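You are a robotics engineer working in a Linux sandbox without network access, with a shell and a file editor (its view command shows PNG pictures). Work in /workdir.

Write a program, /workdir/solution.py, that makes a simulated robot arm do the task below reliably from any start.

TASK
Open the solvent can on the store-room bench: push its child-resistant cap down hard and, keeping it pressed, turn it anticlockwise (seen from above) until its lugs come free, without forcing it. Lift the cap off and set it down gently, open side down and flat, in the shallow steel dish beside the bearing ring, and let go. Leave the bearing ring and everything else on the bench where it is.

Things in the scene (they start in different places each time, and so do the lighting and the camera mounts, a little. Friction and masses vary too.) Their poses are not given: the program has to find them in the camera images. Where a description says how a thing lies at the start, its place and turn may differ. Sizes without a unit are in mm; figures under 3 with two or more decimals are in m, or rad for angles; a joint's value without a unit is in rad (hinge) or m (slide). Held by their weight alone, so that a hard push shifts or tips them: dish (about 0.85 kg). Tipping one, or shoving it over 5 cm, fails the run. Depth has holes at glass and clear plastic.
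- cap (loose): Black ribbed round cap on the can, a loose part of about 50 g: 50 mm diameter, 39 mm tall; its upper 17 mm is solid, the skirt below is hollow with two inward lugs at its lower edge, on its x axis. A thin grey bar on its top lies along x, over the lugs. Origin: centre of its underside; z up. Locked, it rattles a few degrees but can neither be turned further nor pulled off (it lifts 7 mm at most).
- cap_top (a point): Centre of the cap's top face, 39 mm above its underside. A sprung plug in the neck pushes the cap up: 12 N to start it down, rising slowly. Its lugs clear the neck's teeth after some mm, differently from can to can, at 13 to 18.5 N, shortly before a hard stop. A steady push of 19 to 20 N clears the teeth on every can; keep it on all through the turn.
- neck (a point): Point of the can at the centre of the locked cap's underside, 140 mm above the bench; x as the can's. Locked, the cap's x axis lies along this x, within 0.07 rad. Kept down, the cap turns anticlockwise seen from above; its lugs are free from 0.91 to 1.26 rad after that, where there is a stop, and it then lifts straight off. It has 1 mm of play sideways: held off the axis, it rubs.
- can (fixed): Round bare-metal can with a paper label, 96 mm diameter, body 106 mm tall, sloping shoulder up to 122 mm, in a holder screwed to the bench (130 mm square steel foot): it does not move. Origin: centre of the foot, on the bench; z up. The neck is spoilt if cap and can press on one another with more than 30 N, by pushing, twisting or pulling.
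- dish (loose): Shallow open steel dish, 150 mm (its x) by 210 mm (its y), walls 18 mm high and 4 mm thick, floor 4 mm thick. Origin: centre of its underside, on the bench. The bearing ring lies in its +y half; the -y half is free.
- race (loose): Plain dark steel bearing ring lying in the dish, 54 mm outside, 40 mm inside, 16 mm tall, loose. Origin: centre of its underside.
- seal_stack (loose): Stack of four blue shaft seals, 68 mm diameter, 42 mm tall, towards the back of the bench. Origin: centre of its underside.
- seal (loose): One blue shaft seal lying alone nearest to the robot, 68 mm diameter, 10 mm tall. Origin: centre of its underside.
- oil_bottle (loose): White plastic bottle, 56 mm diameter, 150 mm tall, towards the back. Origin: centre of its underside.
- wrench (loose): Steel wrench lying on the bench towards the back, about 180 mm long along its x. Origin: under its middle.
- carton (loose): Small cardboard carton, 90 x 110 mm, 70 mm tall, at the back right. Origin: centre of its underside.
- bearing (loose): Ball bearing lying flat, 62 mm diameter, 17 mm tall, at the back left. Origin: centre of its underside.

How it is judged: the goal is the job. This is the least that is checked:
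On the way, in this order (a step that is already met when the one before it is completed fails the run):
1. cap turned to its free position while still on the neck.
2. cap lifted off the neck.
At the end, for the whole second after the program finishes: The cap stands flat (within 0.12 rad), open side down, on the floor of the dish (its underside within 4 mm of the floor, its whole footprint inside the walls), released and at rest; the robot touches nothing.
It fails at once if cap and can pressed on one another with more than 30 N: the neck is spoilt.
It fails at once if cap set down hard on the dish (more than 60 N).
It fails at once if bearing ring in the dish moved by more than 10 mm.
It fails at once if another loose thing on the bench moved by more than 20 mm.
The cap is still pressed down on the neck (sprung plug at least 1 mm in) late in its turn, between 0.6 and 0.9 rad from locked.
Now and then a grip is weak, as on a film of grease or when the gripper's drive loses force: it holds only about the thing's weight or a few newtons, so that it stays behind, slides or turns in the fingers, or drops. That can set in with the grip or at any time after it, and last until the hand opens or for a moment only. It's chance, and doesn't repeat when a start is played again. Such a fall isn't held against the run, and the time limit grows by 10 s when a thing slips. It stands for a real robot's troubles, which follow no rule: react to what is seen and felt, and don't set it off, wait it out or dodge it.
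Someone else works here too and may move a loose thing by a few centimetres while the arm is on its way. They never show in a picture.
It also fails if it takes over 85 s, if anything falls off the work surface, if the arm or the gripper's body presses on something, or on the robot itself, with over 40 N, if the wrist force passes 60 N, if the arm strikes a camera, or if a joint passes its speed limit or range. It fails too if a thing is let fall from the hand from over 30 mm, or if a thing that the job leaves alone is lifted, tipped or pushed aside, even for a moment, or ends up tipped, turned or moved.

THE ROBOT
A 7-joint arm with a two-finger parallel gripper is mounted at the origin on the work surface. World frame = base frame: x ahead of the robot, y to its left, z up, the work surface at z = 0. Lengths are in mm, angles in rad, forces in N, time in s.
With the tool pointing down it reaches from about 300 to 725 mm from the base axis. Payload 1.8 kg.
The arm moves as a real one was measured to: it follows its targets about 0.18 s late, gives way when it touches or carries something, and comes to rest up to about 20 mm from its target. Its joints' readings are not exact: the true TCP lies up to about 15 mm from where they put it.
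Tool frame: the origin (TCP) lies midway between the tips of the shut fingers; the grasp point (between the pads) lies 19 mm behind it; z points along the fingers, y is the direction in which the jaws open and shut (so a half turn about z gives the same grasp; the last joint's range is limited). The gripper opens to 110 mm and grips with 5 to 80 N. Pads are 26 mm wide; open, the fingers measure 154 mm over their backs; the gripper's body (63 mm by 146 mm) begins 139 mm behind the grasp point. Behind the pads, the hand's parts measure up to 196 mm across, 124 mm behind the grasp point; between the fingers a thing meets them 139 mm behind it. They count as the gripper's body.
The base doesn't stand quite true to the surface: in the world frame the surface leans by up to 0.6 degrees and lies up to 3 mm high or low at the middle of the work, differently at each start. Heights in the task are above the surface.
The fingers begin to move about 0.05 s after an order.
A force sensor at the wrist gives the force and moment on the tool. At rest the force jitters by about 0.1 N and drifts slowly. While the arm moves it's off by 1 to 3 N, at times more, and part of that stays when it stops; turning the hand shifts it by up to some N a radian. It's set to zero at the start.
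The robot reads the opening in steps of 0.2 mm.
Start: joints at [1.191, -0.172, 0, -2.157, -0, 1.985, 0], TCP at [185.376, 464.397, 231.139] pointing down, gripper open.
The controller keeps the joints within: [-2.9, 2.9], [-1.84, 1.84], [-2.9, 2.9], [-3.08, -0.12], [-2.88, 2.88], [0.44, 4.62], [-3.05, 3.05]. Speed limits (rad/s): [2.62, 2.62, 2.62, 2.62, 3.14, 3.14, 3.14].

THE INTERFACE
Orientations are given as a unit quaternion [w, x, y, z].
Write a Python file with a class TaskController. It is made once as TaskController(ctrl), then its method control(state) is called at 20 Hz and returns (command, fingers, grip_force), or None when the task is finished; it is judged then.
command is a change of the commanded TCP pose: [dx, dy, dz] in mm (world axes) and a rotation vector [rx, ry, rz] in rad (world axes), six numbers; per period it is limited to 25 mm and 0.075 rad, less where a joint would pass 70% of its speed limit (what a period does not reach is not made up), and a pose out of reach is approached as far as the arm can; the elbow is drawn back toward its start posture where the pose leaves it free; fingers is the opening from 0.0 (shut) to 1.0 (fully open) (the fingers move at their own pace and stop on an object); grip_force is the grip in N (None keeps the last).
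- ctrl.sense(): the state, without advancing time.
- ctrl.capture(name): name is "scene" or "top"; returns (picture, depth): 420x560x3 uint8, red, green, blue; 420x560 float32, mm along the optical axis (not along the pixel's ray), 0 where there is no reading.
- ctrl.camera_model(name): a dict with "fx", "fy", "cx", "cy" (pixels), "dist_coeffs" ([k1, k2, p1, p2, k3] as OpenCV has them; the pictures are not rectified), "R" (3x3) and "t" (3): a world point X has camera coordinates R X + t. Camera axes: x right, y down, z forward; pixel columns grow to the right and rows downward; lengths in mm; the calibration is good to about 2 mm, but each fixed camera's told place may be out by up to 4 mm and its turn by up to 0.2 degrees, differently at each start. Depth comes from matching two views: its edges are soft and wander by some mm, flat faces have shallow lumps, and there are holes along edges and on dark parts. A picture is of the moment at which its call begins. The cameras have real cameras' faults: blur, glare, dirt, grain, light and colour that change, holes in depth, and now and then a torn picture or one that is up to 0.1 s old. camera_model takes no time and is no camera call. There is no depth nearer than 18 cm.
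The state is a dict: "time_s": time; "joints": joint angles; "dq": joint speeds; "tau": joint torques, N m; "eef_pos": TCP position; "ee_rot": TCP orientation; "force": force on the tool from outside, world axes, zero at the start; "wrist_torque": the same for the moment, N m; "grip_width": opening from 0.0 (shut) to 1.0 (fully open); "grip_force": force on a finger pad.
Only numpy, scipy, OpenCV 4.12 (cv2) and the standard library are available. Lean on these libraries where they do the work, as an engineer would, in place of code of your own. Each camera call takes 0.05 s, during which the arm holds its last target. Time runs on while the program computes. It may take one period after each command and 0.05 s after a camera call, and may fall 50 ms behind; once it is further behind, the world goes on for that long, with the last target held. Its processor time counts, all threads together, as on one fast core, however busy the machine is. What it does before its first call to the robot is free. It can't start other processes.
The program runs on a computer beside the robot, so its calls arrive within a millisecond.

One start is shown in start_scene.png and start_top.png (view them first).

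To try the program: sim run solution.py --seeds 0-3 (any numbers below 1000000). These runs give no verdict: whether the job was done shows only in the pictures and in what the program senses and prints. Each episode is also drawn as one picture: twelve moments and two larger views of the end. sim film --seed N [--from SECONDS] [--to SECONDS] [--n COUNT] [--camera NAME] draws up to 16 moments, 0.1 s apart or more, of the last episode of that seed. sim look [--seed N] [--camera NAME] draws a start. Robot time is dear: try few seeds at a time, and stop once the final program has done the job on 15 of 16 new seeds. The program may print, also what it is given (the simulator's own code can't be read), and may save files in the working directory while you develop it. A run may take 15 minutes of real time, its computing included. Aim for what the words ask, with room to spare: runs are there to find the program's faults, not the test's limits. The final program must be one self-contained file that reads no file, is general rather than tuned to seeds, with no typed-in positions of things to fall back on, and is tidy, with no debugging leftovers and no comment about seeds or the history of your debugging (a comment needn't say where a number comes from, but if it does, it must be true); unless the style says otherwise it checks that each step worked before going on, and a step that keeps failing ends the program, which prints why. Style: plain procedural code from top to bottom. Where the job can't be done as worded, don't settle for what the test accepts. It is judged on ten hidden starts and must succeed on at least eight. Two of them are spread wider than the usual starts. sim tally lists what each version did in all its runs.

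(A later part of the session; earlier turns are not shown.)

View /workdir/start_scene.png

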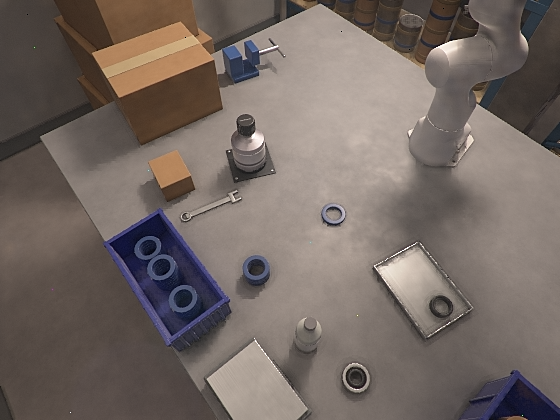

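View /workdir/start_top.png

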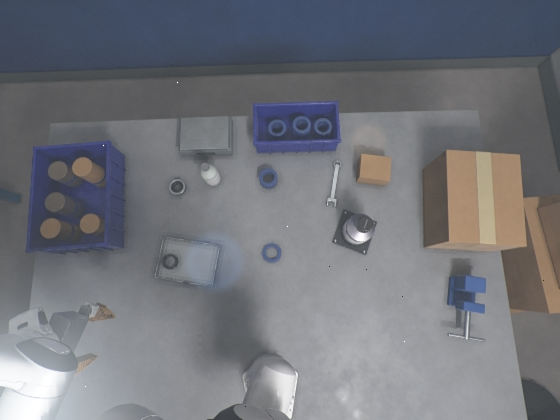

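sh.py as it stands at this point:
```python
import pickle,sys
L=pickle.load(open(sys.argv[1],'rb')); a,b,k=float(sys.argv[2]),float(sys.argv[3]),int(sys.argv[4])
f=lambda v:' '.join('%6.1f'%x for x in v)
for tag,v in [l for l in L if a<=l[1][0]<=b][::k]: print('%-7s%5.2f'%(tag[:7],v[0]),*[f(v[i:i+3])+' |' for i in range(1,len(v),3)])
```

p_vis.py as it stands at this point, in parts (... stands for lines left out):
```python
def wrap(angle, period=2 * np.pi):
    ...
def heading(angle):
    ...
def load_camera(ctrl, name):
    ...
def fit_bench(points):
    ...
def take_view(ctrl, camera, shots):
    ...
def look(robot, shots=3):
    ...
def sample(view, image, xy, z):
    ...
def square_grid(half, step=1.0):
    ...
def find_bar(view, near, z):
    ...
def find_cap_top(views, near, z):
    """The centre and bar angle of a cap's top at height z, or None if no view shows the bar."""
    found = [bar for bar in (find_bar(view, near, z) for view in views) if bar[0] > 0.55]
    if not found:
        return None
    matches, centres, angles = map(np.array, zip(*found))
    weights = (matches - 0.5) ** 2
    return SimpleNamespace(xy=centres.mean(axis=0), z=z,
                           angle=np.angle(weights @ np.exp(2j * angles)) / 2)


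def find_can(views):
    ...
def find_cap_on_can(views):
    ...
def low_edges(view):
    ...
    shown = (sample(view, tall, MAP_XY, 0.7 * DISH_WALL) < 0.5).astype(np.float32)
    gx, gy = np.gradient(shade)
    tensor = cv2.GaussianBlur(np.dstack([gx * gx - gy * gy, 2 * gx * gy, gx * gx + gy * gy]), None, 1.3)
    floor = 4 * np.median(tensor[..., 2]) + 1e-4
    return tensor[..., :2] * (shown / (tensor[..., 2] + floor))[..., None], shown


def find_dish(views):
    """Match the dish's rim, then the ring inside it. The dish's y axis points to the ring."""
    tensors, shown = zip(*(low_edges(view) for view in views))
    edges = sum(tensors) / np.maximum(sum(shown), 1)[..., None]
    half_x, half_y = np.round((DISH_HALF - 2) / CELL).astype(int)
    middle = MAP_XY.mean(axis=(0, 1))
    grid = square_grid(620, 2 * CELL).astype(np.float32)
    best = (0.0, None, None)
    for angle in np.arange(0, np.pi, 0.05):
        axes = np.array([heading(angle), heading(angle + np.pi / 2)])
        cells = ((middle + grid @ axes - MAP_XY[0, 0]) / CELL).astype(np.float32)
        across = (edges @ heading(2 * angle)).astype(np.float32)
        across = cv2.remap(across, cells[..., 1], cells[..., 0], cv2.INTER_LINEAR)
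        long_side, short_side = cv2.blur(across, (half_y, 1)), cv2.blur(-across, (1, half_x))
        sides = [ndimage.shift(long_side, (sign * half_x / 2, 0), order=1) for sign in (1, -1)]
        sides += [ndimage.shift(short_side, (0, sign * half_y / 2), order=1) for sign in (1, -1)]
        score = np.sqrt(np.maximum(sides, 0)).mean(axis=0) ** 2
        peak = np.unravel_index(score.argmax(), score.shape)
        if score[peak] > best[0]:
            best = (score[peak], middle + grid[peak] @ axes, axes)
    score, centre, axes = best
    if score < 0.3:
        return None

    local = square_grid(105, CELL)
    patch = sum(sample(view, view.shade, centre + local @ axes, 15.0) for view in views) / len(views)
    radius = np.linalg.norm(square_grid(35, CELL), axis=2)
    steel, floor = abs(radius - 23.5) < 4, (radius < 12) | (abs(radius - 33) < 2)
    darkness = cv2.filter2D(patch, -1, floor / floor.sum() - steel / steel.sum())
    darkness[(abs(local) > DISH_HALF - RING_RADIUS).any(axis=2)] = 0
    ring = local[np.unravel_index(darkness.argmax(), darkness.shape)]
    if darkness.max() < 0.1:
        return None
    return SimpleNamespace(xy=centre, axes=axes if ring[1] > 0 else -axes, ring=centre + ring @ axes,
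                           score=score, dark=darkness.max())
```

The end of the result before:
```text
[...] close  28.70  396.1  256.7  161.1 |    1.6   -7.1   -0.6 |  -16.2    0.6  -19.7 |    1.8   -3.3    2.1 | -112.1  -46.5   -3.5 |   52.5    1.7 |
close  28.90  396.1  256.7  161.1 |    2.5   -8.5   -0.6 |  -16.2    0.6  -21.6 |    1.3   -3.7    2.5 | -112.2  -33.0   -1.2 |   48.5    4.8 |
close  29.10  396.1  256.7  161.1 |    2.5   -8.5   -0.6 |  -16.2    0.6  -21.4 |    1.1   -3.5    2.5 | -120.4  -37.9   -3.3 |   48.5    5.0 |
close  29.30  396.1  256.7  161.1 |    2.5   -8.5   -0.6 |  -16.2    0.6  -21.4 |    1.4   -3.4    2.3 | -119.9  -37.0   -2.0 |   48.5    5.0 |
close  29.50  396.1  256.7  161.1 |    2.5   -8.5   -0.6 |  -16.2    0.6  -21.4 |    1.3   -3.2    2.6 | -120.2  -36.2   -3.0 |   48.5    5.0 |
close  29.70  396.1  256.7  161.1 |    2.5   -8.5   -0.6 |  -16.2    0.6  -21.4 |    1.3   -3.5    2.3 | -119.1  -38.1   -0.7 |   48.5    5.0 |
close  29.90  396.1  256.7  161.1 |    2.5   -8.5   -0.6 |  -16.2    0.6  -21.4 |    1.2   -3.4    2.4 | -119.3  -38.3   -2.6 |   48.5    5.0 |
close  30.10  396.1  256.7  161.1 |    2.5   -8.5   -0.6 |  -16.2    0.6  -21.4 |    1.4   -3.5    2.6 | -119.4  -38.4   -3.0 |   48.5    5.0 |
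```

```bash
cd /workdir; python3 - <<'E'
s=open('p_vis.py').read()
a=s.index('def find_dish')
s=s[:a]+'''def find_dish(views, can_xy, last=None):
    """Match the dish's rim, then the ring inside it; near its last place if that is given.

    The rows of the result's axes are the dish's x and y; y points to the ring's half.
    """
    tensors, shown = zip(*(low_edges(view) for view in views))
    edges = sum(tensors) / np.maximum(sum(shown), 1)[..., None]
    edges[np.linalg.norm(MAP_XY - can_xy, axis=2) < 95] = 0
    hidden = sum(shown) == 0
    half_x, half_y = np.round((DISH_HALF - 2) / CELL).astype(int)
    if last is None:
        middle, span, angles = MAP_XY.mean(axis=(0, 1)), 620, np.arange(0, np.pi, 0.05)
    else:
        middle, span = last.xy, 220
        angles = np.arctan2(last.axes[0, 1], last.axes[0, 0]) + np.arange(-0.6, 0.61, 0.04)
    grid = square_grid(span, 2 * CELL)
    best = (0.0, None, None)
    for angle in angles:
        axes = np.array([heading(angle), heading(angle + np.pi / 2)])
        cells = ((middle + grid @ axes - MAP_XY[0, 0]) / CELL).astype(np.float32)
        across = edges @ heading(2 * angle)
        evidence = np.dstack([across, -across]) + 0.15 * hidden[..., None]
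        evidence = cv2.remap(evidence.astype(np.float32), cells[..., 1], cells[..., 0], cv2.INTER_LINEAR)
        long_side = cv2.blur(evidence[..., 0], (half_y, 1))
        short_side = cv2.blur(evidence[..., 1], (1, half_x))
        sides = [ndimage.shift(long_side, (sign * half_x / 2, 0), order=1) for sign in (1, -1)]
        sides += [ndimage.shift(short_side, (0, sign * half_y / 2), order=1) for sign in (1, -1)]
        score = np.sqrt(np.maximum(sides, 0)).mean(axis=0) ** 2
        peak = np.unravel_index(score.argmax(), score.shape)
        if score[peak] > best[0]:
            best = (score[peak], middle + grid[peak] @ axes, axes)
    score, centre, axes = best
    if score < 0.38:
        return None

    local = square_grid(105, CELL)
    radius = np.linalg.norm(square_grid(35, CELL), axis=2)
    steel, floor = abs(radius - 23.5) < 4, (radius < 12) | (abs(radius - 33) < 2)
    darkness = np.zeros(local.shape[:2])
    for view in views:
        patch = sample(view, view.shade, centre + local @ axes, 15.0)
        tall = sample(view, (view.height > 35).astype(np.float32), centre + local @ axes, 15.0)
        clear = cv2.filter2D(tall, -1, steel / steel.sum()) < 0.25
        darkness = np.maximum(darkness, clear * cv2.filter2D(patch, -1, floor / floor.sum() - steel / steel.sum()))
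    darkness[(abs(local) > DISH_HALF - RING_RADIUS).any(axis=2)] = 0
    if darkness.max() > 0.2:
        ring = local[np.unravel_index(darkness.argmax(), darkness.shape)]
    elif last is not None:
        ring = last.ring
    else:
        return None
    flip = 1 if ring[1] > 0 or last is not None else -1
    return SimpleNamespace(xy=centre, axes=flip * axes, ring=flip * ring, score=score, dark=darkness.max())

'''
s=s.replace('''    weights = (matches - 0.5) ** 2
''','''    weights = (matches - 0.5) ** 2
''')
open('p_vis.py','w').write(s)
s=open('p_head.py').read()
s=s.replace('UP = np','''PUSH = 20.0                                 # clears the teeth on every can
FREE_TURN = 1.085                           # middle of the range in which the lugs are free
TWIST_LIMIT = 0.25
PULL_LIMIT = 7.0
GRIP = 65.0
GRIP_DEPTH = 24.0                           # of the fingertips below the cap's top

PERIOD = 0.05
LAG_STEPS = 4
FULL_OPENING = 110.0

UP = np''')
open('p_head.py','w').write(s)
E
cat > p_mov.py <<'E'

# ---------------------------------------------------------------- moving
# The functions from here on that yield are run one control period per yield.

def tcp(robot):
    return np.array(robot.state["eef_pos"])


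def tool(robot):
    return Rotation.from_quat(np.roll(robot.state["ee_rot"], -1))


def tool_yaw(robot):
    x_axis = tool(robot).apply([1.0, 0.0, 0.0])
    return np.arctan2(x_axis[1], x_axis[0])


def pointing_down(yaw):
    return Rotation.from_euler("xz", [np.pi, yaw])


def bearing(xy):
    return np.arctan2(xy[1], xy[0])


def opening(robot):
    return robot.state["grip_width"] * FULL_OPENING


def wrench(robot):
    return np.r_[robot.state["force"], robot.state["wrist_torque"]]


def holding(robot):
    return abs(opening(robot) - 2 * CAP_RADIUS) < 6


def step(robot, shift=(0, 0, 0), turn=(0, 0, 0)):
    robot.state = yield np.r_[shift, turn].astype(float), robot.opening / FULL_OPENING, robot.grip


def rest(robot, seconds):
    """Hold still; returns the mean wrench."""
    readings = []
    for _ in range(round(seconds / PERIOD)):
        yield from step(robot)
        readings.append(wrench(robot))
    return np.mean(readings, axis=0)


def move(robot, goal, attitude, speed=250.0, tolerance=4.0, stop=None):
    """Go straight to a pose, trimming out the arm's sag and stiction.

    Returns False if stop() came true on the way.
    """
    start, start_attitude = tcp(robot), tool(robot)
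    shift, turn = goal - start, (attitude * start_attitude.inv()).as_rotvec()
    distance = np.linalg.norm(shift)
    steps = int(max(distance / speed, np.sqrt(distance / 200), np.linalg.norm(turn) / 0.85, 0.2) / PERIOD) + 1

    def share(i):
        return (1 - np.cos(np.pi * np.clip(i / steps, 0, 1))) / 2

    for i in range(steps + 50):
        due = share(i - LAG_STEPS + 0.5)
        error = start + due * shift - tcp(robot)
        twist = (Rotation.from_rotvec(due * turn) * start_attitude * tool(robot).inv()).as_rotvec()
        if due == 1 and np.linalg.norm(error) < tolerance and np.linalg.norm(twist) < 0.008 * tolerance:
            break
        advance = share(i + 1) - share(i)
        yield from step(robot, advance * shift + 0.11 * np.clip(error, -5, 5),
                        advance * turn + 0.11 * np.clip(twist, -0.015, 0.015))
        if stop is not None and stop():
            return False
    if np.linalg.norm(goal - tcp(robot)) > tolerance + 15:
        raise StepFailed(f"the arm does not reach {np.round(goal)}")
    return True


def lower_until_touch(robot, lowest, force=2.5, speed=18.0):
    """Creep down on a vertical line; returns the TCP's height at the touch, or None."""
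    zero = yield from rest(robot, 0.25)
    line = tcp(robot)[:2]
    felt = 0
    deadline = robot.state["time_s"] + (tcp(robot)[2] - lowest) / speed + 3
    while tcp(robot)[2] > lowest and robot.state["time_s"] < deadline:
        yield from step(robot, np.r_[0.1 * (line - tcp(robot)[:2]), -speed * PERIOD])
        felt = felt + 1 if (wrench(robot) - zero)[2] > force else 0
        if felt == 3:
            return tcp(robot)[2]
    return None


def close_gently(robot, zero):
    """Shut the fingers slowly and softly while the arm gives way sideways."""
    robot.grip = 10.0
    robot.opening = opening(robot)
    while robot.opening > 2 * CAP_RADIUS - 14:
        robot.opening -= 4.0 if robot.opening > 85 else 2.0
        yield from step(robot, np.r_[0.25 * (wrench(robot) - zero)[:2], 0])
    robot.opening = 0.0
    for _ in range(25):
        side = (wrench(robot) - zero)[:2]
        if np.linalg.norm(side) < 1.0:
            break
        yield from step(robot, np.r_[0.25 * side, 0])
    return holding(robot)


def open_gently(robot, width):
    robot.grip = 20.0
    robot.opening = opening(robot)
    while robot.opening < width:
        robot.opening = min(width, robot.opening + (2.0 if robot.opening < 56 else 10.0))
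        yield from step(robot)
    yield from rest(robot, 0.1)

E
cat > p_job.py <<'E'

# ---------------------------------------------------------------- the job

def survey(robot):
    for _ in range(4):
        views = look(robot, shots=5)
        cap = find_cap_on_can(views)
        dish = cap and find_dish(views, cap.xy)
        yield from step(robot)
        if dish:
            return cap, dish
    raise StepFailed("cannot see the dish and its ring" if cap else "cannot see the cap on its can")


def feel_cap(robot, cap, yaw):
    crosswise = pointing_down(yaw + np.pi / 2)
    robot.opening = 0.0
    yield from move(robot, np.r_[cap.xy, cap.z + 65], crosswise, tolerance=10)
    yield from move(robot, np.r_[cap.xy, cap.z + 24], crosswise, tolerance=2.5)
    top = yield from lower_until_touch(robot, cap.z - 24)
    centre = cap.xy
    yield from move(robot, np.r_[centre, top + 8], crosswise)
    robot.opening = FULL_OPENING
    yield from rest(robot, 0.3)
    yield from move(robot, np.r_[centre, top - GRIP_DEPTH], crosswise, speed=50, tolerance=2.5)
    zero = yield from rest(robot, 0.25)
    yield from close_gently(robot, zero)
    centre = tcp(robot)[:2]
    yield from open_gently(robot, FULL_OPENING)
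    return np.r_[centre, top]


def yield_to(force, push):
    """The shift that brings the downward push toward its set value and the side force toward nil."""
    return np.r_[np.clip(0.2 * force[:2], -1, 1), np.clip(0.16 * (force[2] - push), -1.3, 2.0)]


def push_and_turn(robot, zero, angle):
    start_z, start_yaw = tcp(robot)[2], tool_yaw(robot)
    rate = 0.0
    steady = 0
    for _ in range(300):
        load = wrench(robot) - zero
        turned = wrap(tool_yaw(robot) - start_yaw)
        if start_z - tcp(robot)[2] > 14:
            return turned, "slipped"
        if turned > angle - 0.015:
            return turned, "turned"
        if -load[5] > TWIST_LIMIT:
            return turned, "blocked"
        steady = steady + 1 if load[2] > PUSH - (1.5 if rate else 0.7) else 0
        rate = min(rate + 0.04, 0.45, 0.06 + 1.8 * (angle - turned)) if steady > 4 else 0.0
        yield from step(robot, yield_to(load, PUSH), rate * PERIOD * UP)
    return turned, "timeout"


def job(robot):
    cap, dish = yield from survey(robot)
    print(cap, dish)
    yaw = bearing(cap.xy) - 0.7
    top = yield from feel_cap(robot, cap, yaw)
    yield from move(robot, top - GRIP_DEPTH * UP, pointing_down(yaw), tolerance=1.2)
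    zero = yield from rest(robot, 0.3)
    yield from close_gently(robot, zero)
    robot.grip = GRIP
    yield from rest(robot, 0.3)
    top[:2] = tcp(robot)[:2]
    offset = top - np.r_[cap.xy, cap.z]
    print(offset, (yield from push_and_turn(robot, zero, FREE_TURN)))
    for _ in range(150):
        yield from step(robot, yield_to(wrench(robot) - zero, -PULL_LIMIT))
        if tcp(robot)[2] > top[2] + 15:
            break
    yield from move(robot, top + 35 * UP, tool(robot), tolerance=8)
    spot = dish.xy - 45 * dish.axes[1]
    yaw = bearing(spot) + wrap(bearing(dish.axes[1]) - bearing(spot) - 0.4, np.pi) + 0.4
    yield from move(robot, np.r_[spot, top[2] + 35], pointing_down(yaw), tolerance=15)
    yield from move(robot, np.r_[spot, 65] + offset, pointing_down(yaw))
    print(find_dish(look(robot), cap.xy, dish))
    print((yield from lower_until_touch(robot, -10)))
    yield from open_gently(robot, 66)
    yield from move(robot, tcp(robot) + 170 * UP, tool(robot))
    views = look(robot)
    print(spot, [find_bar(v, spot, 43.) for v in views], find_dish(views, cap.xy, dish))

E
cat > p_end.py <<'E'

class TaskController:
    def __init__(self, ctrl):
        self.robot = SimpleNamespace(ctrl=ctrl, state=None, opening=FULL_OPENING, grip=20.0,
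                                     cameras=[load_camera(ctrl, name) for name in ("top", "scene")])
        self.steps = job(self.robot)

    def control(self, state):
        try:
            if self.robot.state is None:
                self.robot.state = state
                return next(self.steps)
            return self.steps.send(state)
        except StepFailed as failure:
            print(f"Giving up: {failure}.")
        except StopIteration:
            pass
        return None
E
cat > p_dev.py <<'E'

import pickle as _pk
np.set_printoptions(precision=2,suppress=True)
_T=TaskController
class _C:
    def __init__(s,c): s.c=c; s.shots=[]
    def camera_model(s,n): return s.c.camera_model(n)
    def sense(s): return s.c.sense()
    def capture(s,n):
        r=s.c.capture(n); s.shots.append((s.c.sense()['time_s'],n,r)); return r
class TaskController(_T):
    def __init__(s,ctrl): s.c=_C(ctrl); _T.__init__(s,s.c); s.L=[]; s.cmd=None
    def control(s,st):
        if s.cmd is None: s.cmd=st['eef_pos'].copy()
        out=_T.control(s,st); g=s.steps; names=[]
        while g is not None and hasattr(g,'gi_code'): names.append(g.gi_code.co_name); g=g.gi_yieldfrom
        r=s.robot; z=tool(r).apply([0,0,1.])
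        s.L.append((names[-2] if len(names)>1 else 'end',np.r_[st['time_s'],st['eef_pos'],s.cmd-st['eef_pos'],z[:2]*1000,tool_yaw(r)*100,st['force'],st['wrist_torque']*100,st['grip_width']*110,st['grip_force']]))
        if out is None:
            key=int(abs(s.c.camera_model('top')['t'][0])*1000); print('log',key)
            _pk.dump(s.L,open(f'data/l{key}.pkl','wb'))
            _pk.dump((s.c.shots,{n:s.c.camera_model(n) for n in('top','scene')}),open(f'data/i{key}.pkl','wb'))
        else: s.cmd+=out[0][:3]
        return out
E
cat > mk.sh <<'E'
cat p_head.py p_vis.py p_mov.py p_job.py p_end.py > solution.py; cat solution.py p_dev.py > dev.py
E
sh mk.sh; sim run dev.py --seeds 0-1; python3 sh.py data/l47016.pkl 2 99 4
```

```text
seed 0: ran (39.82 s, 1.07 s of it while the program computed)
  peaks (forces smoothed over 0.04 s; joint_speed as a share of its limit): {'wrist_N': 20.02, 'joint_speed': 0.43}
  printed:
    namespace(xy=array([396.49, 256.51]), z=179.0, angle=np.float64(-0.22159265358979333)) namespace(xy=array([ 410.62, -140.83]), axes=array([[ 1.  ,  0.05],
           [-0.05,  1.  ]]), ring=array([15. , 57.5]), score=np.float32(0.7100953), dark=np.float64(0.5838801860809326))
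    [ 6.4  -3.35  8.05] (np.float64(1.0770019921678173), 'turned')
    namespace(xy=array([ 405.37, -136.09]), axes=array([[ 1.  ,  0.05],
           [-0.05,  1.  ]]), ring=array([20., 50.]), score=np.float32(0.54768914), dark=np.float64(0.5490662455558777))
    24.269951132150396
    [ 412.86 -185.77] [(0.20668864250183105, array([ 394.86, -193.77]), np.float64(3.0)), (0.7852166295051575, array([ 412.86, -189.77]), np.float64(1.52))] namespace(xy=array([ 405.64, -141.28]), axes=array([[ 1.  ,  0.09],
           [-0.09,  1.  ]]), ring=array([22.5, 55. ]), score=np.float32(0.731324), dark=np.float64(0.5640940070152283))
    log 47016
seed 1: ran (36.58 s, 1.03 s of it while the program computed)
  peaks (forces smoothed over 0.04 s; joint_speed as a share of its limit): {'wrist_N': 20.36, 'joint_speed': 0.42}
  printed:
    namespace(xy=array([ 439.01, -150.9 ]), z=179.0, angle=np.float64(0.52)) namespace(xy=array([517.88, 338.25]), axes=array([[ 1.  , -0.04],
           [ 0.04,  1.  ]]), ring=array([12.5, 57.5]), score=np.float32(0.6758318), dark=np.float64(0.8618366122245789))
    [  2.15 -12.61   4.38] (np.float64(1.0734559774339418), 'turned')
    namespace(xy=array([512.49, 333.67]), axes=array([[ 1.  , -0.08],
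           [ 0.08,  1.  ]]), ring=array([17.5, 62.5]), score=np.float32(0.7406309), dark=np.float64(0.9493178725242615))
    23.308301156231554
    [516.01 293.29] [(0.612766444683075, array([509.01, 293.29]), np.float64(3.08)), (0.4642619788646698, array([514.01, 287.29]), np.float64(0.04))] namespace(xy=array([512.68, 333.46]), axes=array([[ 1.  , -0.04],
           [ 0.04,  1.  ]]), ring=array([20. , 62.5]), score=np.float32(0.8253031), dark=np.float64(0.6697443127632141))
    log 24741
seed 0 drawn, picture: /workdir/pics/film_11_0.png
seed 1 drawn, picture: /workdir/pics/film_11_1.png
2 run
move    2.02  270.9  397.5  230.8 |   40.9  -61.1   10.8 |   -3.1   -1.2  127.2 |    0.1    0.5    0.0 |    7.5   -2.4   -1.4 |    0.5    0.0 |
move    2.22  326.7  339.3  238.6 |   30.5  -51.7    7.3 |    1.2    6.4  133.5 |   -0.7   -1.2    0.6 |  -12.1   -7.4   -2.1 |    0.5    0.0 |
move    2.42  368.5  288.5  243.6 |   17.4  -32.4    4.0 |    2.0   12.6  139.3 |    1.0   -0.6    0.3 |  -18.2  -10.5   -1.3 |    0.5    0.0 |
move    2.62  390.0  258.4  242.8 |    2.1   -8.7    4.9 |    0.0   14.1  143.2 |    0.8   -1.4   -0.3 |  -25.9  -10.7   -1.0 |    0.5    0.0 |
move    2.82  392.5  253.9  242.8 |    0.5   -3.0    4.1 |   -0.0   12.8  144.8 |    0.2   -0.2   -0.1 |  -13.1   -1.8    0.5 |    0.5    0.0 |
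move    3.02  390.6  256.4  242.7 |    4.9   -4.5  -18.1 |    3.0    6.7  145.6 |   -0.6   -0.3    1.3 |   -0.9    0.9   -0.5 |    0.5    0.0 |
move    3.22  391.4  254.1  227.5 |    7.2   -1.5  -21.2 |   -2.9  -10.3  145.3 |   -0.6   -0.7    1.0 |   -1.7    2.7   -1.7 |    0.5    0.0 |
move    3.42  395.5  252.1  206.1 |    4.4    1.7   -2.1 |   -5.2  -25.1  145.0 |   -0.7    0.0   -0.7 |    0.4   -1.0    1.7 |    0.5    0.0 |
move    3.62  398.5  251.5  202.0 |    1.2    4.4    1.9 |   -1.0  -28.7  144.8 |   -0.5   -0.1   -0.1 |    0.2    3.2    0.3 |    0.5    0.0 |
move    3.82  399.4  253.2  202.8 |   -0.8    4.7    1.3 |    2.5  -24.4  144.7 |    0.2    0.1    0.0 |   -0.4    2.0   -0.2 |    0.5    0.0 |
rest    4.02  398.7  255.6  203.3 |   -1.3    3.3    0.8 |    1.8  -18.6  144.6 |   -0.5    0.4    0.1 |    0.5    3.1   -0.6 |    0.5    0.0 |
rest    4.22  398.2  256.7  203.2 |   -0.8    2.3    1.0 |    0.6  -14.2  144.6 |    0.1    0.1    0.2 |   -0.4    0.4   -0.5 |    0.5    0.0 |
lower_u 4.42  398.2  256.5  202.9 |   -0.8    2.5   -1.5 |    0.4  -13.4  144.5 |   -0.2    0.3    0.1 |   -2.5   -0.5   -0.6 |    0.5    0.0 |
lower_u 4.62  397.9  256.6  201.0 |   -0.4    2.4   -3.2 |    1.4  -12.1  144.5 |   -0.3   -0.1    0.0 |   -1.3   -0.1   -0.7 |    0.5    0.0 |
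lower_u 4.82  397.2  256.3  197.8 |    0.5    2.8   -3.6 |    2.0  -11.1  144.6 |   -0.2    0.1   -0.1 |   -3.7    2.8    1.2 |    0.5    0.0 |
lower_u 5.02  396.7  256.0  194.9 |    1.5    3.2   -4.3 |    2.9   -9.9  144.6 |   -0.2   -0.1    0.0 |   -2.2    2.2    0.1 |    0.5    0.0 |
lower_u 5.22  396.7  255.9  192.0 |    2.1    3.6   -5.0 |    3.7   -8.9  144.6 |   -0.0   -0.3    0.3 |   -2.8    1.9   -0.5 |    0.5    0.0 |
lower_u 5.42  397.3  256.2  188.4 |    2.1    3.5   -4.9 |    3.9   -8.8  144.6 |   -0.3    0.3   -0.3 |   -2.6    2.3    0.5 |    0.5    0.0 |
move    5.62  397.4  256.4  187.1 |    2.2    3.4   -7.2 |    3.6   -8.6  144.6 |   -1.7   -0.8    5.0 |  -35.2   54.9    0.5 |    0.5    2.2 |
move    5.82  397.4  256.5  187.1 |    1.4    3.4   -0.1 |    2.9   -7.4  144.6 |   -1.1   -0.7    4.0 |  -37.0   40.7   -0.1 |    0.5    1.9 |
move    6.02  397.5  256.3  187.2 |    1.1    3.6    1.8 |   -0.2   -2.7  144.5 |   -1.2   -0.5    3.2 |  -29.6   41.9    0.8 |    0.5    1.5 |
move    6.22  397.4  256.3  187.3 |    0.7    3.6    3.9 |   -0.7   -1.7  144.5 |   -0.9   -0.7    2.4 |  -28.8   27.9    1.5 |    0.5    1.1 |
move    6.42  397.4  256.4  187.3 |    0.3    3.7    6.0 |   -0.4   -1.9  144.5 |   -0.6   -0.4    1.5 |  -28.3   17.8    0.8 |    0.5    0.8 |
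move    6.62  397.4  256.5  187.5 |   -0.1    3.6    8.1 |   -0.3   -1.6  144.5 |   -0.1    0.0    0.5 |  -15.7   -0.0   -0.8 |    0.5    0.2 |
move    6.82  397.0  257.3  187.9 |   -0.0    2.7    9.9 |   -0.4    0.1  144.5 |   -0.1    0.2   -0.2 |   -3.6    1.3   -1.0 |    0.5    0.0 |
move    7.02  397.2  257.9  189.4 |   -0.4    1.6   10.6 |    2.0    2.1  144.5 |   -0.3    0.1    0.1 |   -4.2    2.1    0.0 |    0.5    0.0 |
move    7.22  398.1  258.1  191.5 |   -1.7    0.8   10.5 |    5.8    4.5  144.5 |   -0.3    0.3   -0.0 |   -7.6    2.7   -0.3 |    0.5    0.0 |
rest    7.42  399.0  258.3  193.3 |   -2.8    0.4    9.2 |    9.0    6.4  144.5 |   -0.4    0.1    0.1 |   -6.2    3.9    1.0 |   26.4    0.0 |
move    7.62  399.2  258.4  193.6 |   -3.0    0.3    8.3 |    9.6    6.9  144.5 |   -0.1    0.1    0.1 |   -7.1    2.6   -1.3 |  101.8    0.0 |
move    7.82  399.2  258.5  193.7 |   -3.9   -0.4   -1.1 |    9.6    6.9  144.5 |   -0.0    0.3   -0.0 |   -7.3    2.3    0.6 |  110.0    0.0 |
move    8.02  397.4  257.3  191.4 |   -3.4   -0.1  -14.5 |    5.4    4.5  144.5 |   -0.2   -0.2    0.6 |   -2.7   -0.3    0.1 |  110.0    0.0 |
move    8.22  392.8  254.2  179.2 |    1.6    3.1  -11.1 |   -6.7   -3.7  144.5 |   -0.7    0.3    0.4 |   -6.3    1.2   -0.8 |  110.0    0.0 |
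move    8.42  392.9  254.2  168.3 |    3.4    4.3   -2.4 |   -9.8   -6.7  144.6 |   -0.3    0.1   -0.1 |   -3.2   -0.4    0.7 |  110.0    0.0 |
move    8.62  394.9  255.5  165.9 |    2.6    3.9   -1.8 |   -6.3   -4.5  144.5 |   -0.2   -0.4   -0.1 |   -3.0   -1.1   -0.4 |  110.0    0.0 |
rest    8.82  396.3  256.3  165.5 |    1.7    3.3   -2.5 |   -2.0   -1.3  144.5 |   -0.3    0.2   -0.2 |   -3.7    0.5   -0.6 |  110.0    0.0 |
rest    9.02  396.4  256.5  164.6 |    1.5    3.2   -1.6 |   -0.4   -0.2  144.5 |   -0.2    0.0    0.2 |   -5.4    1.4   -0.4 |  110.0    0.0 |
close_g 9.22  396.3  256.4  164.4 |    1.6    3.1   -1.4 |   -0.4   -0.2  144.5 |   -0.3   -0.2    0.2 |   -3.2    0.5   -0.2 |  104.0    0.0 |
close_g 9.42  396.4  256.4  164.4 |    1.7    3.2   -1.4 |   -0.4   -0.2  144.5 |   -0.2    0.0    0.1 |   -4.5    0.2   -0.4 |   88.1    0.0 |
close_g 9.62  396.5  256.3  164.4 |    1.7    3.2   -1.4 |   -0.3   -0.2  144.5 |   -0.2   -0.0    0.2 |   -5.8    1.9   -0.7 |   77.1    0.0 |
close_g 9.82  396.6  256.3  164.4 |    1.5    3.2   -1.5 |   -0.1   -0.0  144.5 |   -0.0   -0.0    0.0 |   -6.5   -3.3    0.9 |   69.2    0.1 |
close_g10.02  398.9  256.6  164.9 |   -0.2    3.0   -2.0 |    4.9    3.1  144.4 |    1.0    0.1   -0.1 |  -15.1  -48.1   -1.2 |   61.0    0.7 |
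close_g10.22  402.2  256.0  165.4 |   -1.5    3.5   -2.4 |   10.9    6.9  144.3 |    2.0   -0.2    0.3 |  -19.8  -83.0    0.1 |   53.0    1.2 |
close_g10.42  404.1  255.7  165.3 |   -1.1    3.7   -2.4 |   14.0    8.7  144.3 |    2.0   -0.3    1.6 |  -25.7  -78.5   -0.8 |   48.0   10.0 |
close_g10.62  404.2  255.6  165.4 |    0.8    3.9   -2.4 |   14.1    8.6  144.4 |    1.3    0.5    1.6 |    5.4  -49.0   -1.6 |   48.0   10.0 |
close_g10.82  404.2  255.6  165.3 |    2.4    4.4   -2.4 |   14.2    8.4  144.4 |    0.8    0.5    1.8 |    7.4  -33.0   -0.6 |   48.0   10.0 |
open_ge11.02  404.2  255.6  165.0 |    2.7    4.5   -2.0 |   13.5    8.1  144.5 |    0.1   -0.1    0.5 |   -7.4   -1.3   -0.1 |   51.0    0.1 |
open_ge11.22  402.9  255.5  161.8 |    4.0    4.6    1.2 |    7.6    5.0  144.5 |   -0.6    0.5   -0.6 |   -5.8    1.7   -0.0 |   70.2    0.0 |
rest   11.42  402.5  255.4  160.7 |    4.3    4.7    2.3 |    5.7    3.7  144.5 |   -0.3   -0.2    0.0 |   -5.5    3.7   -0.3 |  106.3    0.0 |
move   11.62  402.6  255.3  160.7 |    4.3    4.8    2.3 |    5.6    3.9  144.5 |   -0.4    0.1   -0.0 |   -5.0    4.7    0.1 |  110.0    0.0 |
move   11.82  402.6  255.2  160.7 |    4.4    4.9    2.4 |    3.1    7.8  143.0 |   -0.3   -0.2    0.1 |   -5.9    1.7    0.5 |  110.0    0.0 |
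move   12.02  403.2  254.3  160.8 |    3.9    6.1    2.7 |    3.5    7.3  132.1 |   -0.0   -0.5   -0.4 |   -8.3    1.8    2.1 |  110.0    0.0 |
move   12.22  402.5  255.4  160.8 |    4.7    5.4    3.2 |    5.2    4.7  113.0 |    0.1   -0.3    0.6 |   -5.7    1.8    1.1 |  110.0    0.0 |
move   12.42  402.1  256.2  160.9 |    5.7    4.4    3.7 |    7.3    1.8   88.8 |   -0.7    1.1   -0.0 |   -1.3    3.1    1.7 |  110.0    0.0 |
move   12.62  403.2  256.3  161.7 |    5.4    4.1    3.6 |   10.6   -0.1   62.2 |   -0.1    0.3    0.7 |   -0.5    2.5    1.2 |  110.0    0.0 |
move   12.82  404.8  255.9  162.7 |    3.9    4.3    2.9 |   14.0   -1.3   36.2 |   -0.1   -0.5   -0.2 |    1.5    0.7    1.1 |  110.0    0.0 |
move   13.02  406.2  255.4  163.3 |    2.0    4.7    2.4 |   16.0   -2.0   13.7 |    0.9   -1.2   -0.2 |    0.9    0.0    0.9 |  110.0    0.0 |
move   13.22  406.9  255.7  163.0 |    0.4    4.4    2.6 |   14.0    0.2   -2.8 |    0.3   -0.6    0.4 |    1.0   -1.5   -0.5 |  110.0    0.0 |
move   13.42  406.9  256.3  162.4 |   -0.9    3.7    3.3 |   10.7    2.7  -11.5 |    0.6   -0.2    0.2 |   -1.2   -2.6   -0.5 |  110.0    0.0 |
move   13.62  405.8  256.4  162.3 |   -0.8    3.3    3.7 |    5.6    2.3  -13.7 |    0.4   -0.3   -0.1 |   -0.7   -4.3   -0.5 |  110.0    0.0 |
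move   13.82  405.0  256.0  162.7 |   -0.5    3.4    3.6 |    2.4    0.8  -13.9 |    0.6   -0.6    0.1 |   -0.9   -4.2   -0.7 |  110.0    0.0 |
move   14.02  404.6  255.8  163.0 |   -0.3    3.5    3.4 |    0.9   -0.1  -13.9 |    0.4   -0.4    0.3 |    1.1   -3.3   -0.8 |  110.0    0.0 |
move   14.22  404.4  255.7  163.1 |   -0.3    3.5    3.3 |    0.2   -0.5  -13.9 |    0.4   -0.5    0.2 |    1.3   -6.1   -1.7 |  110.0    0.0 |
move   14.42  404.3  255.6  163.0 |   -0.2    3.5    3.4 |    0.0   -0.7  -13.9 |    0.5   -0.2    0.3 |    0.9   -4.8    0.6 |  110.0    0.0 |
move   14.62  404.4  255.5  163.0 |   -0.4    3.7    3.4 |   -0.1   -0.6  -13.9 |    0.5   -0.5    0.2 |   -0.8   -3.9    0.3 |  110.0    0.0 |
move   14.82  404.3  255.7  163.1 |   -0.3    3.6    3.4 |   -0.3   -0.1  -13.9 |    0.4   -0.4    0.1 |    0.3   -4.2   -0.1 |  110.0    0.0 |
move   15.02  404.0  256.2  163.1 |   -0.0    3.0    3.4 |   -0.6    0.4  -13.8 |    0.2   -0.6   -0.0 |    1.9   -4.7    0.9 |  110.0    0.0 |
move   15.22  403.8  256.5  163.1 |    0.4    2.3    3.3 |   -0.8    0.9  -13.7 |    0.5   -0.5    0.1 |    0.7   -5.1   -1.0 |  110.0    0.0 |
move   15.42  403.7  256.6  163.1 |    0.7    1.7    3.3 |   -1.1    1.3  -13.6 |    0.1   -0.6    0.2 |    0.4   -4.8   -0.5 |  110.0    0.0 |
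rest   15.62  403.8  256.5  163.1 |    0.6    1.7    3.3 |   -1.4    1.8  -13.2 |    0.7   -0.7    0.3 |    0.4   -4.8   -1.4 |  110.0    0.0 |
close_g15.82  403.8  256.5  163.1 |    0.6    1.7    3.3 |   -1.6    2.2  -13.1 |    0.5   -0.6    0.2 |    0.3   -4.9   -1.2 |  110.0    0.0 |
close_g16.02  403.7  256.6  163.1 |    0.7    1.7    3.3 |   -1.8    2.5  -13.1 |    0.5   -0.4    0.1 |    0.4   -4.5   -1.6 |   96.1    0.0 |
close_g16.22  403.6  256.8  163.1 |    0.8    1.7    3.3 |   -2.0    2.8  -13.1 |    0.5   -0.5    0.1 |   -0.5   -5.7   -0.6 |   81.4    0.0 |
close_g16.42  403.6  256.9  163.1 |    0.8    1.6    3.3 |   -2.1    3.1  -13.1 |    0.5   -0.7    0.2 |    0.6   -5.6   -0.3 |   73.2    0.0 |
close_g16.62  403.5  257.1  163.1 |    0.8    1.6    3.3 |   -2.3    3.4  -13.1 |    0.5   -0.5    0.2 |   -0.8   -5.5    0.4 |   65.0    0.0 |
close_g16.82  403.2  257.0  163.1 |    1.0    1.8    3.3 |   -3.0    3.2  -13.0 |    0.6   -1.1    0.4 |  -28.4   -5.3   -0.6 |   57.0    0.4 |
close_g17.02  402.7  253.6  163.0 |    1.5    3.4    3.4 |   -9.5    0.5  -13.4 |    0.2   -3.0    1.8 |  -79.5    5.3    2.1 |   49.0    1.7 |
close_g17.22  402.9  253.2  163.0 |    0.8    2.2    3.4 |   -9.7    0.6  -13.3 |   -0.1   -1.7    1.3 |  -41.0   15.6    2.0 |   47.8   10.0 |
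close_g17.42  402.9  253.2  163.0 |    0.2    1.2    3.4 |   -9.8    0.7  -13.3 |   -0.2   -1.4    1.0 |  -33.1   15.0    0.2 |   47.8   10.0 |
rest   17.62  402.9  253.2  163.0 |   -0.2    0.8    3.4 |  -10.0    0.8  -13.2 |   -0.1   -1.3    1.0 |  -29.6   13.4    0.7 |   46.3   65.0 |
push_an17.82  402.9  253.2  163.0 |   -0.2    0.8    3.4 |  -10.1    1.0  -13.2 |   -0.3   -1.3    1.1 |  -29.3   12.6    0.9 |   46.3   65.0 |
push_an18.02  402.9  253.2  163.0 |   -0.8    0.3   -1.8 |  -10.2    1.1  -13.3 |   -0.3   -1.2    0.7 |  -27.6   13.1    1.2 |   46.3   65.0 |
push_an18.22  402.9  253.1  162.9 |   -1.4   -0.1   -7.0 |  -10.4    1.1  -13.3 |   -0.4   -1.4    3.1 |  -32.4   25.8    0.7 |   46.3   65.0 |
push_an18.42  402.8  253.1  162.8 |   -2.0   -0.6  -12.0 |  -10.7    1.1  -13.3 |   -0.1   -1.1    5.2 |  -20.2   13.2    0.5 |   46.3   65.0 |
push_an18.62  402.7  253.1  162.8 |   -2.4   -0.9  -17.2 |  -10.8    1.2  -13.3 |   -0.3   -1.1    8.2 |  -17.7   18.9    0.9 |   46.3   65.0 |
push_an18.82  402.7  253.1  162.6 |   -3.4   -1.5  -22.2 |  -10.8    1.4  -13.3 |   -1.3   -1.5   11.9 |  -41.0   58.4    1.5 |   46.3   65.0 |
push_an19.02  402.7  253.1  160.9 |   -4.8   -2.3  -25.5 |   -8.9    2.6  -13.3 |   -1.1   -2.0   13.0 |  -42.0   59.7    3.1 |   46.3   65.0 |
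push_an19.22  402.7  253.2  158.3 |   -6.2   -3.4  -26.9 |   -5.9    4.5  -13.2 |   -1.4   -1.4   15.1 |  -41.6   63.5    3.1 |   46.3   65.0 |
push_an19.42  402.6  253.3  156.3 |   -7.7   -4.3  -28.1 |   -3.7    5.9  -13.2 |   -1.2   -1.8   16.2 |  -44.5   66.2    4.5 |   46.3   65.0 |
push_an19.62  402.6  253.3  155.4 |   -9.3   -5.3  -29.1 |   -2.3    6.8  -13.2 |   -1.6   -1.9   19.2 |  -57.6   86.7    3.6 |   46.3   65.0 |
push_an19.82  402.6  253.3  155.3 |  -11.0   -6.3  -29.5 |   -1.8    7.2  -13.2 |   -1.4   -1.9   19.7 |  -54.4   78.2    4.3 |   46.3   65.0 |
push_an20.02  402.5  253.3  155.4 |  -12.3   -7.3  -29.9 |    1.0    8.9  -13.2 |   -0.9   -1.4   19.4 |  -43.6   60.5    4.0 |   46.3   65.0 |
push_an20.22  402.5  253.3  155.4 |  -13.3   -7.9  -30.4 |    3.8   10.8  -12.2 |   -0.8   -1.4   19.7 |  -35.7   49.8   -2.6 |   46.3   65.0 |
push_an20.42  402.4  253.3  155.4 |  -14.1   -8.6  -30.7 |    5.6   12.5   -8.5 |   -0.2   -1.3   19.5 |  -35.4   37.8   -5.1 |   46.3   65.0 |
push_an20.62  402.3  253.0  155.4 |  -14.7   -9.0  -31.1 |    6.1   13.9   -1.7 |    0.3   -1.4   19.3 |  -41.4   28.9   -5.2 |   46.3   65.0 |
push_an20.82  402.2  252.7  155.5 |  -14.9   -9.4  -31.6 |    6.1   15.2    6.8 |   -0.1   -1.7   19.6 |  -48.5   22.5   -6.1 |   46.3   65.0 |
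push_an21.02  402.1  252.5  155.5 |  -15.2  -10.0  -32.0 |    6.2   16.6   15.6 |    0.1   -1.5   20.0 |  -52.1   14.9   -6.5 |   46.3   65.0 |
push_an21.22  402.0  252.2  155.5 |  -15.1  -10.5  -32.0 |    6.7   17.3   24.5 |    1.0   -1.7   20.4 |  -45.7   13.9   -3.1 |   46.3   65.0 |
push_an21.42  401.9  251.7  155.5 |  -15.2  -10.5  -32.0 |    7.5   16.0   33.5 |    0.2   -0.9   20.3 |  -50.6   14.9   -6.7 |   46.3   65.0 |
push_an21.62  402.0  251.1  155.5 |  -15.5  -10.4  -32.1 |    8.5   14.5   42.5 |    0.3   -1.0   19.9 |  -49.4    8.6   -6.3 |   46.3   65.0 |
push_an21.82  402.0  250.6  155.5 |  -15.6  -10.3  -32.1 |    9.6   13.2   51.5 |    0.9   -1.1   20.1 |  -50.6    7.2   -4.7 |   46.3   65.0 |
push_an22.02  402.1  250.3  155.5 |  -15.8  -10.3  -31.9 |   10.9   11.9   60.5 |    0.5   -1.1   19.8 |  -50.8    5.4   -3.6 |   46.3   65.0 |
push_an22.22  402.3  250.0  155.5 |  -15.9  -10.5  -32.1 |   12.1   10.9   69.5 |    0.5   -1.3   19.8 |  -46.3    2.0   -5.9 |   46.3   65.0 |
push_an22.42  402.4  249.9  155.5 |  -16.1  -10.6  -32.1 |   13.6   10.5   78.5 |    0.2   -1.0   19.8 |  -43.6    0.2   -4.5 |   46.3   65.0 |
push_an22.62  402.4  249.9  155.5 |  -16.3  -10.7  -32.2 |   14.9    9.7   86.8 |   -0.2   -1.2   20.2 |  -47.6   -0.8   -5.0 |   46.3   65.0 |
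push_an22.82  402.5  249.6  155.5 |  -16.6  -10.9  -32.1 |   16.5    8.7   92.5 |    0.9   -0.5   19.6 |  -44.1   -5.4   -7.1 |   46.3   65.0 |
job    23.02  402.6  249.5  155.5 |  -16.7  -10.9  -28.3 |   17.7    8.7   95.9 |    0.5   -0.8   19.5 |  -46.5  -14.9   -5.2 |   46.3   65.0 |
job    23.22  402.7  249.5  155.7 |  -16.6  -11.1  -20.6 |   18.3    8.9   96.9 |    1.0   -0.7   15.3 |  -37.9  -23.8   -4.5 |   46.3   65.0 |
job    23.42  402.8  249.5  157.3 |  -16.6  -11.5  -14.1 |   20.1   10.0   97.2 |    0.7   -1.0   14.2 |  -50.6  -12.5   -3.5 |   46.3   65.0 |
job    23.62  402.8  249.4  161.6 |  -15.9  -11.6  -10.4 |   24.1   12.6   97.4 |    2.2   -0.6   11.4 |  -28.1  -63.0   -3.4 |   46.3   65.0 |
job    23.82  402.5  249.1  163.0 |  -13.8  -10.7   -3.8 |   24.9   12.7   97.5 |    3.8    0.7    5.4 |   18.5 -124.9   -4.2 |   46.3   65.0 |
job    24.02  402.5  249.1  163.1 |  -10.9   -9.5    3.1 |   24.6   12.3   97.6 |    5.0    1.1    0.2 |   21.5 -171.1   -2.9 |   46.3   65.0 |
job    24.22  402.5  248.9  163.7 |   -7.1   -7.8    6.0 |   23.8   11.7   97.7 |    5.6    1.5   -2.2 |   39.4 -176.5   -4.9 |   46.3   65.0 |
job    24.42  402.6  248.8  166.4 |   -3.8   -6.1    6.3 |   19.7    8.9   97.8 |    3.9    1.0   -1.6 |   27.5 -127.8   -4.2 |   46.3   65.0 |
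job    24.62  402.8  248.6  169.5 |   -1.7   -4.8    6.8 |   14.0    5.0   97.8 |    3.0    1.1   -1.3 |   17.4  -93.1   -2.3 |   46.3   65.0 |
job    24.82  402.8  248.5  172.5 |   -0.3   -3.6    7.3 |    9.1    1.8   97.9 |    1.6    0.4   -1.3 |    5.6  -62.9   -0.5 |   46.3   65.0 |
job    25.02  402.3  248.4  175.6 |    0.7   -2.3    7.9 |    4.9   -1.2   97.9 |    0.8    0.8   -0.9 |   26.4  -26.0   -0.7 |   46.3   65.0 |
job    25.22  401.3  248.2  178.4 |    1.8   -1.2    8.9 |   -0.4   -4.8   98.0 |    0.3   -0.2   -0.3 |   -1.7    0.8   -0.3 |   46.3   65.0 |
job    25.42  400.7  248.5  181.3 |    2.0   -1.0   10.1 |   -3.8   -7.4   98.1 |    0.2    0.4   -0.6 |   -1.5   -0.6    0.2 |   46.3   65.0 |
job    25.62  401.0  249.3  184.6 |    1.5   -1.3   10.7 |   -4.7   -8.4   98.3 |    0.3   -0.1   -0.7 |   -0.2   -1.2   -0.1 |   46.3   65.0 |
job    25.82  401.3  250.2  187.9 |    0.8   -1.6   11.5 |   -5.5   -9.4   98.4 |   -0.2    0.0   -0.5 |   -0.7   -0.8   -0.9 |   46.3   65.0 |
job    26.02  401.5  251.1  191.2 |    0.2   -1.9   12.3 |   -6.4  -10.5   98.5 |   -0.0    0.0   -0.4 |    0.8   -1.7   -0.4 |   46.3   65.0 |
job    26.22  401.7  251.9  194.6 |   -0.4   -2.3   13.0 |   -7.3  -11.5   98.7 |   -0.2    0.3   -1.0 |   -0.3   -0.9    0.4 |   46.3   65.0 |
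job    26.42  402.0  252.6  198.0 |   -1.1   -2.6   13.5 |   -8.1  -12.5   98.8 |    0.3   -0.2   -0.6 |   -0.2   -2.6    0.8 |   46.3   65.0 |
job    26.62  402.2  253.2  201.4 |   -1.6   -2.6   14.1 |   -8.8  -13.4   98.9 |   -0.2    0.2   -0.7 |    0.1   -2.0   -1.5 |   46.3   65.0 |
move   26.82  402.1  253.7  205.4 |   -1.3   -3.0   18.4 |   -8.9  -13.8   99.0 |   -0.2   -0.0   -0.7 |    1.2   -2.9   -0.5 |   46.3   65.0 |
move   27.02  401.9  253.4  213.7 |   -0.6   -3.0   20.7 |  -10.8  -15.2   98.9 |    0.1   -0.5   -0.6 |    1.1   -1.8   -1.1 |   46.3   65.0 |
move   27.22  403.2  253.6  224.6 |   -1.8   -3.2    9.3 |   -6.9  -12.6   98.8 |    0.0    0.1   -0.1 |    1.8   -3.6   -1.0 |   46.3   65.0 |
move   27.42  403.5  253.1  225.9 |   -2.0   -7.6    7.6 |   -6.0  -12.0   98.7 |   -0.0    0.4   -0.4 |    2.7   -0.8   -0.4 |   46.3   65.0 |
move   27.62  405.4  248.0  225.7 |   -3.8  -16.6    7.2 |   -8.8  -13.7   97.3 |    0.0    0.8   -0.3 |    7.2   -0.3    0.9 |   46.3   65.0 |
move   27.82  409.2  234.6  226.2 |   -8.7  -26.7    6.0 |  -12.5  -15.2   89.2 |    0.8    1.1   -0.3 |    7.9   -5.9    0.2 |   46.3   65.0 |
move   28.02  409.7  211.5  226.1 |  -10.7  -35.6    5.2 |  -14.8  -13.5   75.4 |    1.2    0.9   -0.5 |    8.0   -5.4    0.5 |   46.3   65.0 |
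move   28.22  408.0  178.7  226.0 |  -10.2  -41.3    4.4 |  -16.7   -7.4   56.9 |   -0.3    1.3   -0.7 |    3.8   -4.4   -1.2 |   46.3   65.0 |
move   28.42  406.2  139.6  225.8 |   -8.3  -44.9    3.5 |  -16.4    0.6   34.7 |   -1.1   -0.4    0.6 |    2.5   -5.7   -0.2 |   46.3   65.0 |
move   28.62  405.5   95.3  225.2 |   -6.5  -45.6    3.1 |  -12.7    0.4   10.1 |    0.5   -0.3   -1.3 |   -0.3   -5.8    0.6 |   46.3   65.0 |
move   28.82  405.4   49.2  224.3 |   -4.8  -44.8    3.2 |  -10.4   -2.6  -16.1 |    0.4   -2.2   -1.1 |   -1.6   -4.9   -0.1 |   46.3   65.0 |
move   29.02  405.8    3.3  223.5 |   -3.0  -42.9    3.4 |  -10.9   -4.0  -42.5 |    1.5   -0.2    0.5 |   -2.3   -8.8   -0.6 |   46.3   65.0 |
move   29.22  403.7  -40.5  223.2 |    1.6  -40.3    3.3 |  -11.6   -2.3  -68.2 |    1.3   -2.5   -0.3 |   -5.9  -12.8    0.4 |   46.3   65.0 |
move   29.42  399.3  -79.6  223.1 |    9.0  -38.2    3.1 |   -8.3    1.0  -92.0 |   -0.3   -1.7    1.2 |   -9.1   -4.5   -0.8 |   46.3   65.0 |
move   29.62  399.1 -113.9  223.1 |   12.1  -35.6    2.6 |   -0.9    1.7 -113.0 |   -1.2    0.6   -1.6 |   -9.0   -2.8   -1.0 |   46.3   65.0 |
move   29.82  402.0 -144.0  222.6 |   11.9  -30.0    2.7 |   -0.7   -0.4 -130.1 |    0.1    0.1   -0.4 |  -10.7   -5.3   -0.8 |   46.3   65.0 |
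move   30.02  405.1 -167.9  221.5 |   11.3  -21.4    3.8 |   -5.0   -3.1 -142.7 |    0.1   -1.4   -1.1 |  -12.0   -7.1   -1.3 |   46.3   65.0 |
move   30.22  407.9 -183.4  220.9 |   10.8  -10.8    4.7 |   -8.7   -5.6 -150.3 |    0.0   -1.7   -0.6 |  -12.6   -9.2   -1.9 |   46.3   65.0 |
move   30.42  410.0 -189.5  221.1 |   10.5   -3.7    5.0 |   -9.5   -7.2 -152.8 |    0.4   -1.3   -0.6 |  -10.9   -8.6   -1.5 |   46.3   65.0 |
move   30.62  411.4 -190.5  221.3 |    9.9   -2.5  -12.6 |   -7.7   -9.0 -152.9 |   -0.5   -0.9   -0.2 |   -3.4   -2.5   -1.7 |   46.3   65.0 |
move   30.82  416.9 -193.1  209.1 |    6.0    1.1  -45.5 |   -1.3  -15.0 -153.0 |    0.1   -1.4    1.6 |   -5.9   -8.5   -2.2 |   46.3   65.0 |
move   31.02  421.0 -193.0  164.0 |    2.8    2.8  -52.5 |    1.2  -13.7 -153.3 |   -0.4   -0.7    0.0 |   -6.1   -9.1   -0.1 |   46.3   65.0 |
move   31.22  420.3 -189.9  108.0 |    3.4    1.0  -31.3 |   -6.8   -6.6 -153.9 |    0.9   -0.8   -1.1 |   -4.2   -9.6   -0.7 |   46.3   65.0 |
move   31.42  418.2 -188.0   71.8 |    5.2   -1.0    0.2 |  -16.3   -1.4 -154.4 |   -0.2   -1.5   -2.0 |   -5.3  -11.7   -1.1 |   46.3   65.0 |
move   31.62  418.4 -188.7   66.1 |    5.6   -0.8    7.9 |  -15.6    1.0 -154.1 |   -0.0   -1.2   -0.2 |   -8.2  -12.9   -2.4 |   46.3   65.0 |
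move   31.82  419.7 -190.0   67.3 |    4.4    0.6    9.0 |   -9.6    1.1 -153.5 |    0.4   -0.9   -0.4 |   -8.8   -9.1   -0.1 |   46.3   65.0 |
move   32.02  421.0 -190.4   69.6 |    2.7    1.5    8.7 |   -4.1    0.7 -152.9 |   -0.1   -0.9   -0.2 |   -7.4   -8.1   -1.5 |   46.3   65.0 |
rest   32.64  423.0 -190.8   73.1 |    0.6    2.0    5.7 |    3.1   -1.3 -152.3 |   -0.0   -1.1   -0.3 |   -6.2   -6.2    0.2 |   46.3   65.0 |
lower_u32.84  423.0 -190.8   73.1 |    0.6    2.0    3.8 |    3.1   -1.2 -152.3 |    0.1   -0.9   -0.6 |   -7.9   -6.4   -1.4 |   46.3   65.0 |
lower_u33.04  422.2 -190.3   72.4 |    1.4    1.5    0.9 |    2.0   -0.1 -152.3 |    0.1   -1.0   -0.6 |   -6.3   -5.9   -0.9 |   46.3   65.0 |
lower_u33.24  421.1 -189.6   70.6 |    3.0    0.5   -0.9 |    2.5    0.4 -152.3 |    0.5   -0.9   -0.7 |   -6.9   -6.7   -1.3 |   46.3   65.0 |
lower_u33.44  420.6 -189.2   68.9 |    4.4   -0.4   -2.8 |    4.9   -0.0 -152.2 |    0.2   -1.0   -0.3 |   -7.3   -5.6   -1.6 |   46.3   65.0 |
lower_u33.64  420.5 -189.2   67.2 |    5.4   -1.0   -4.7 |    7.4   -0.5 -152.2 |    0.3   -0.9   -0.4 |   -5.6   -3.6   -1.2 |   46.3   65.0 |
lower_u33.84  421.2 -189.7   64.1 |    5.6   -1.1   -5.2 |    8.3   -0.8 -152.2 |    0.6   -1.2   -0.3 |   -6.3   -5.3   -0.9 |   46.3   65.0 |
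lower_u34.04  421.9 -190.1   60.0 |    5.6   -1.0   -4.7 |    8.0   -0.7 -152.2 |    0.4   -1.2   -0.0 |   -6.4   -4.8   -1.7 |   46.3   65.0 |
lower_u34.24  422.4 -190.4   56.2 |    5.4   -0.9   -4.5 |    7.7   -0.6 -152.2 |    0.1   -1.1   -0.4 |   -7.7   -5.2   -0.7 |   46.3   65.0 |
lower_u34.44  423.0 -190.7   52.7 |    5.0   -0.7   -4.6 |    7.6   -0.6 -152.2 |    0.0   -1.2   -0.5 |   -6.1   -5.6    0.1 |   46.3   65.0 |
lower_u34.64  423.4 -190.9   49.2 |    4.4   -0.5   -4.7 |    7.6   -0.5 -152.2 |    0.0   -1.0   -0.4 |   -6.7   -5.9    0.2 |   46.3   65.0 |
lower_u34.84  423.5 -191.0   45.6 |    4.2   -0.4   -4.7 |    7.5   -0.5 -152.2 |   -0.0   -0.8   -0.4 |   -6.6   -4.9   -1.1 |   46.3   65.0 |
lower_u35.04  423.3 -190.9   42.0 |    4.2   -0.4   -4.7 |    7.4   -0.4 -152.2 |    0.2   -0.8   -0.6 |   -5.6   -4.4    0.3 |   46.3   65.0 |
lower_u35.24  423.2 -190.8   38.4 |    4.2   -0.5   -4.7 |    7.4   -0.3 -152.2 |    0.1   -1.3   -0.1 |   -7.1   -4.8   -0.6 |   46.3   65.0 |
lower_u35.44  423.1 -190.7   34.9 |    4.2   -0.5   -4.8 |    7.5   -0.3 -152.2 |   -0.2   -1.4   -0.4 |   -4.9   -6.5   -2.5 |   46.3   65.0 |
lower_u35.64  423.1 -190.7   31.3 |    4.2   -0.5   -4.8 |    7.5   -0.3 -152.2 |    0.4   -1.1   -0.4 |   -6.7   -5.1   -0.1 |   46.3   65.0 |
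lower_u35.84  423.1 -190.7   27.7 |    4.2   -0.5   -4.8 |    7.5   -0.2 -152.2 |    0.0   -0.7   -0.5 |   -6.2   -3.4   -0.8 |   46.3   65.0 |
lower_u36.04  423.2 -190.9   24.3 |    4.0   -0.4   -4.9 |    7.8   -0.3 -152.2 |   -1.3   -1.2    5.8 |   -2.9   52.3    2.1 |   46.3   65.0 |
open_ge36.24  423.6 -191.2   24.0 |    3.5   -0.0   -6.5 |    9.8   -0.5 -152.2 |   -1.1   -0.6    4.4 |   18.7   33.1   -0.4 |   48.0    7.2 |
rest   36.44  423.7 -191.1   22.0 |    3.4   -0.2   -4.4 |   10.3   -0.9 -152.1 |   -0.2   -1.0    0.1 |   -5.4   -3.8   -0.7 |   55.2    0.0 |
move   36.64  423.4 -190.8   19.6 |    3.8   -0.5    2.6 |    8.5   -0.3 -152.1 |    0.2   -1.2   -0.2 |   -5.5   -5.1    0.1 |   65.7    0.0 |
move   36.84  424.1 -191.1   20.8 |    3.2   -0.2   36.0 |   10.9   -1.2 -152.1 |   -0.2   -1.4   -0.7 |   -5.3   -3.8   -2.3 |   66.0    0.0 |
move   37.04  426.1 -191.5   45.6 |    0.5    0.4   66.9 |   11.3    1.4 -152.1 |    0.5   -2.6   -1.7 |   -5.5   -1.8   -1.2 |   66.0    0.0 |
move   37.24  428.9 -191.5  104.8 |   -3.9    0.8   60.4 |   14.3    5.4 -152.1 |   -0.8   -1.5    0.4 |   -9.5   -3.9   -0.6 |   66.0    0.0 |
move   37.44  427.7 -190.1  164.3 |   -5.0   -0.5   29.4 |   26.4    4.3 -151.9 |    0.0   -1.6    0.9 |   -8.0   -0.1   -0.6 |   66.0    0.0 |
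move   37.64  425.0 -188.4  193.0 |   -3.5   -2.9    2.2 |   32.5    2.8 -151.8 |   -0.5   -1.0    1.6 |   -7.1    3.4    0.3 |   66.0    0.0 |
move   37.84  423.3 -187.7  193.8 |   -2.2   -4.8   -0.2 |   27.8    4.4 -151.8 |    0.0   -1.0    0.4 |   -8.4    0.2   -0.6 |   66.0    0.0 |
end    38.04  422.3 -187.7  192.2 |   -0.9   -6.3    0.2 |   23.5    5.8 -151.9 |   -0.1   -0.9    0.3 |   -9.1   -0.8   -1.9 |   66.0    0.0 |
```

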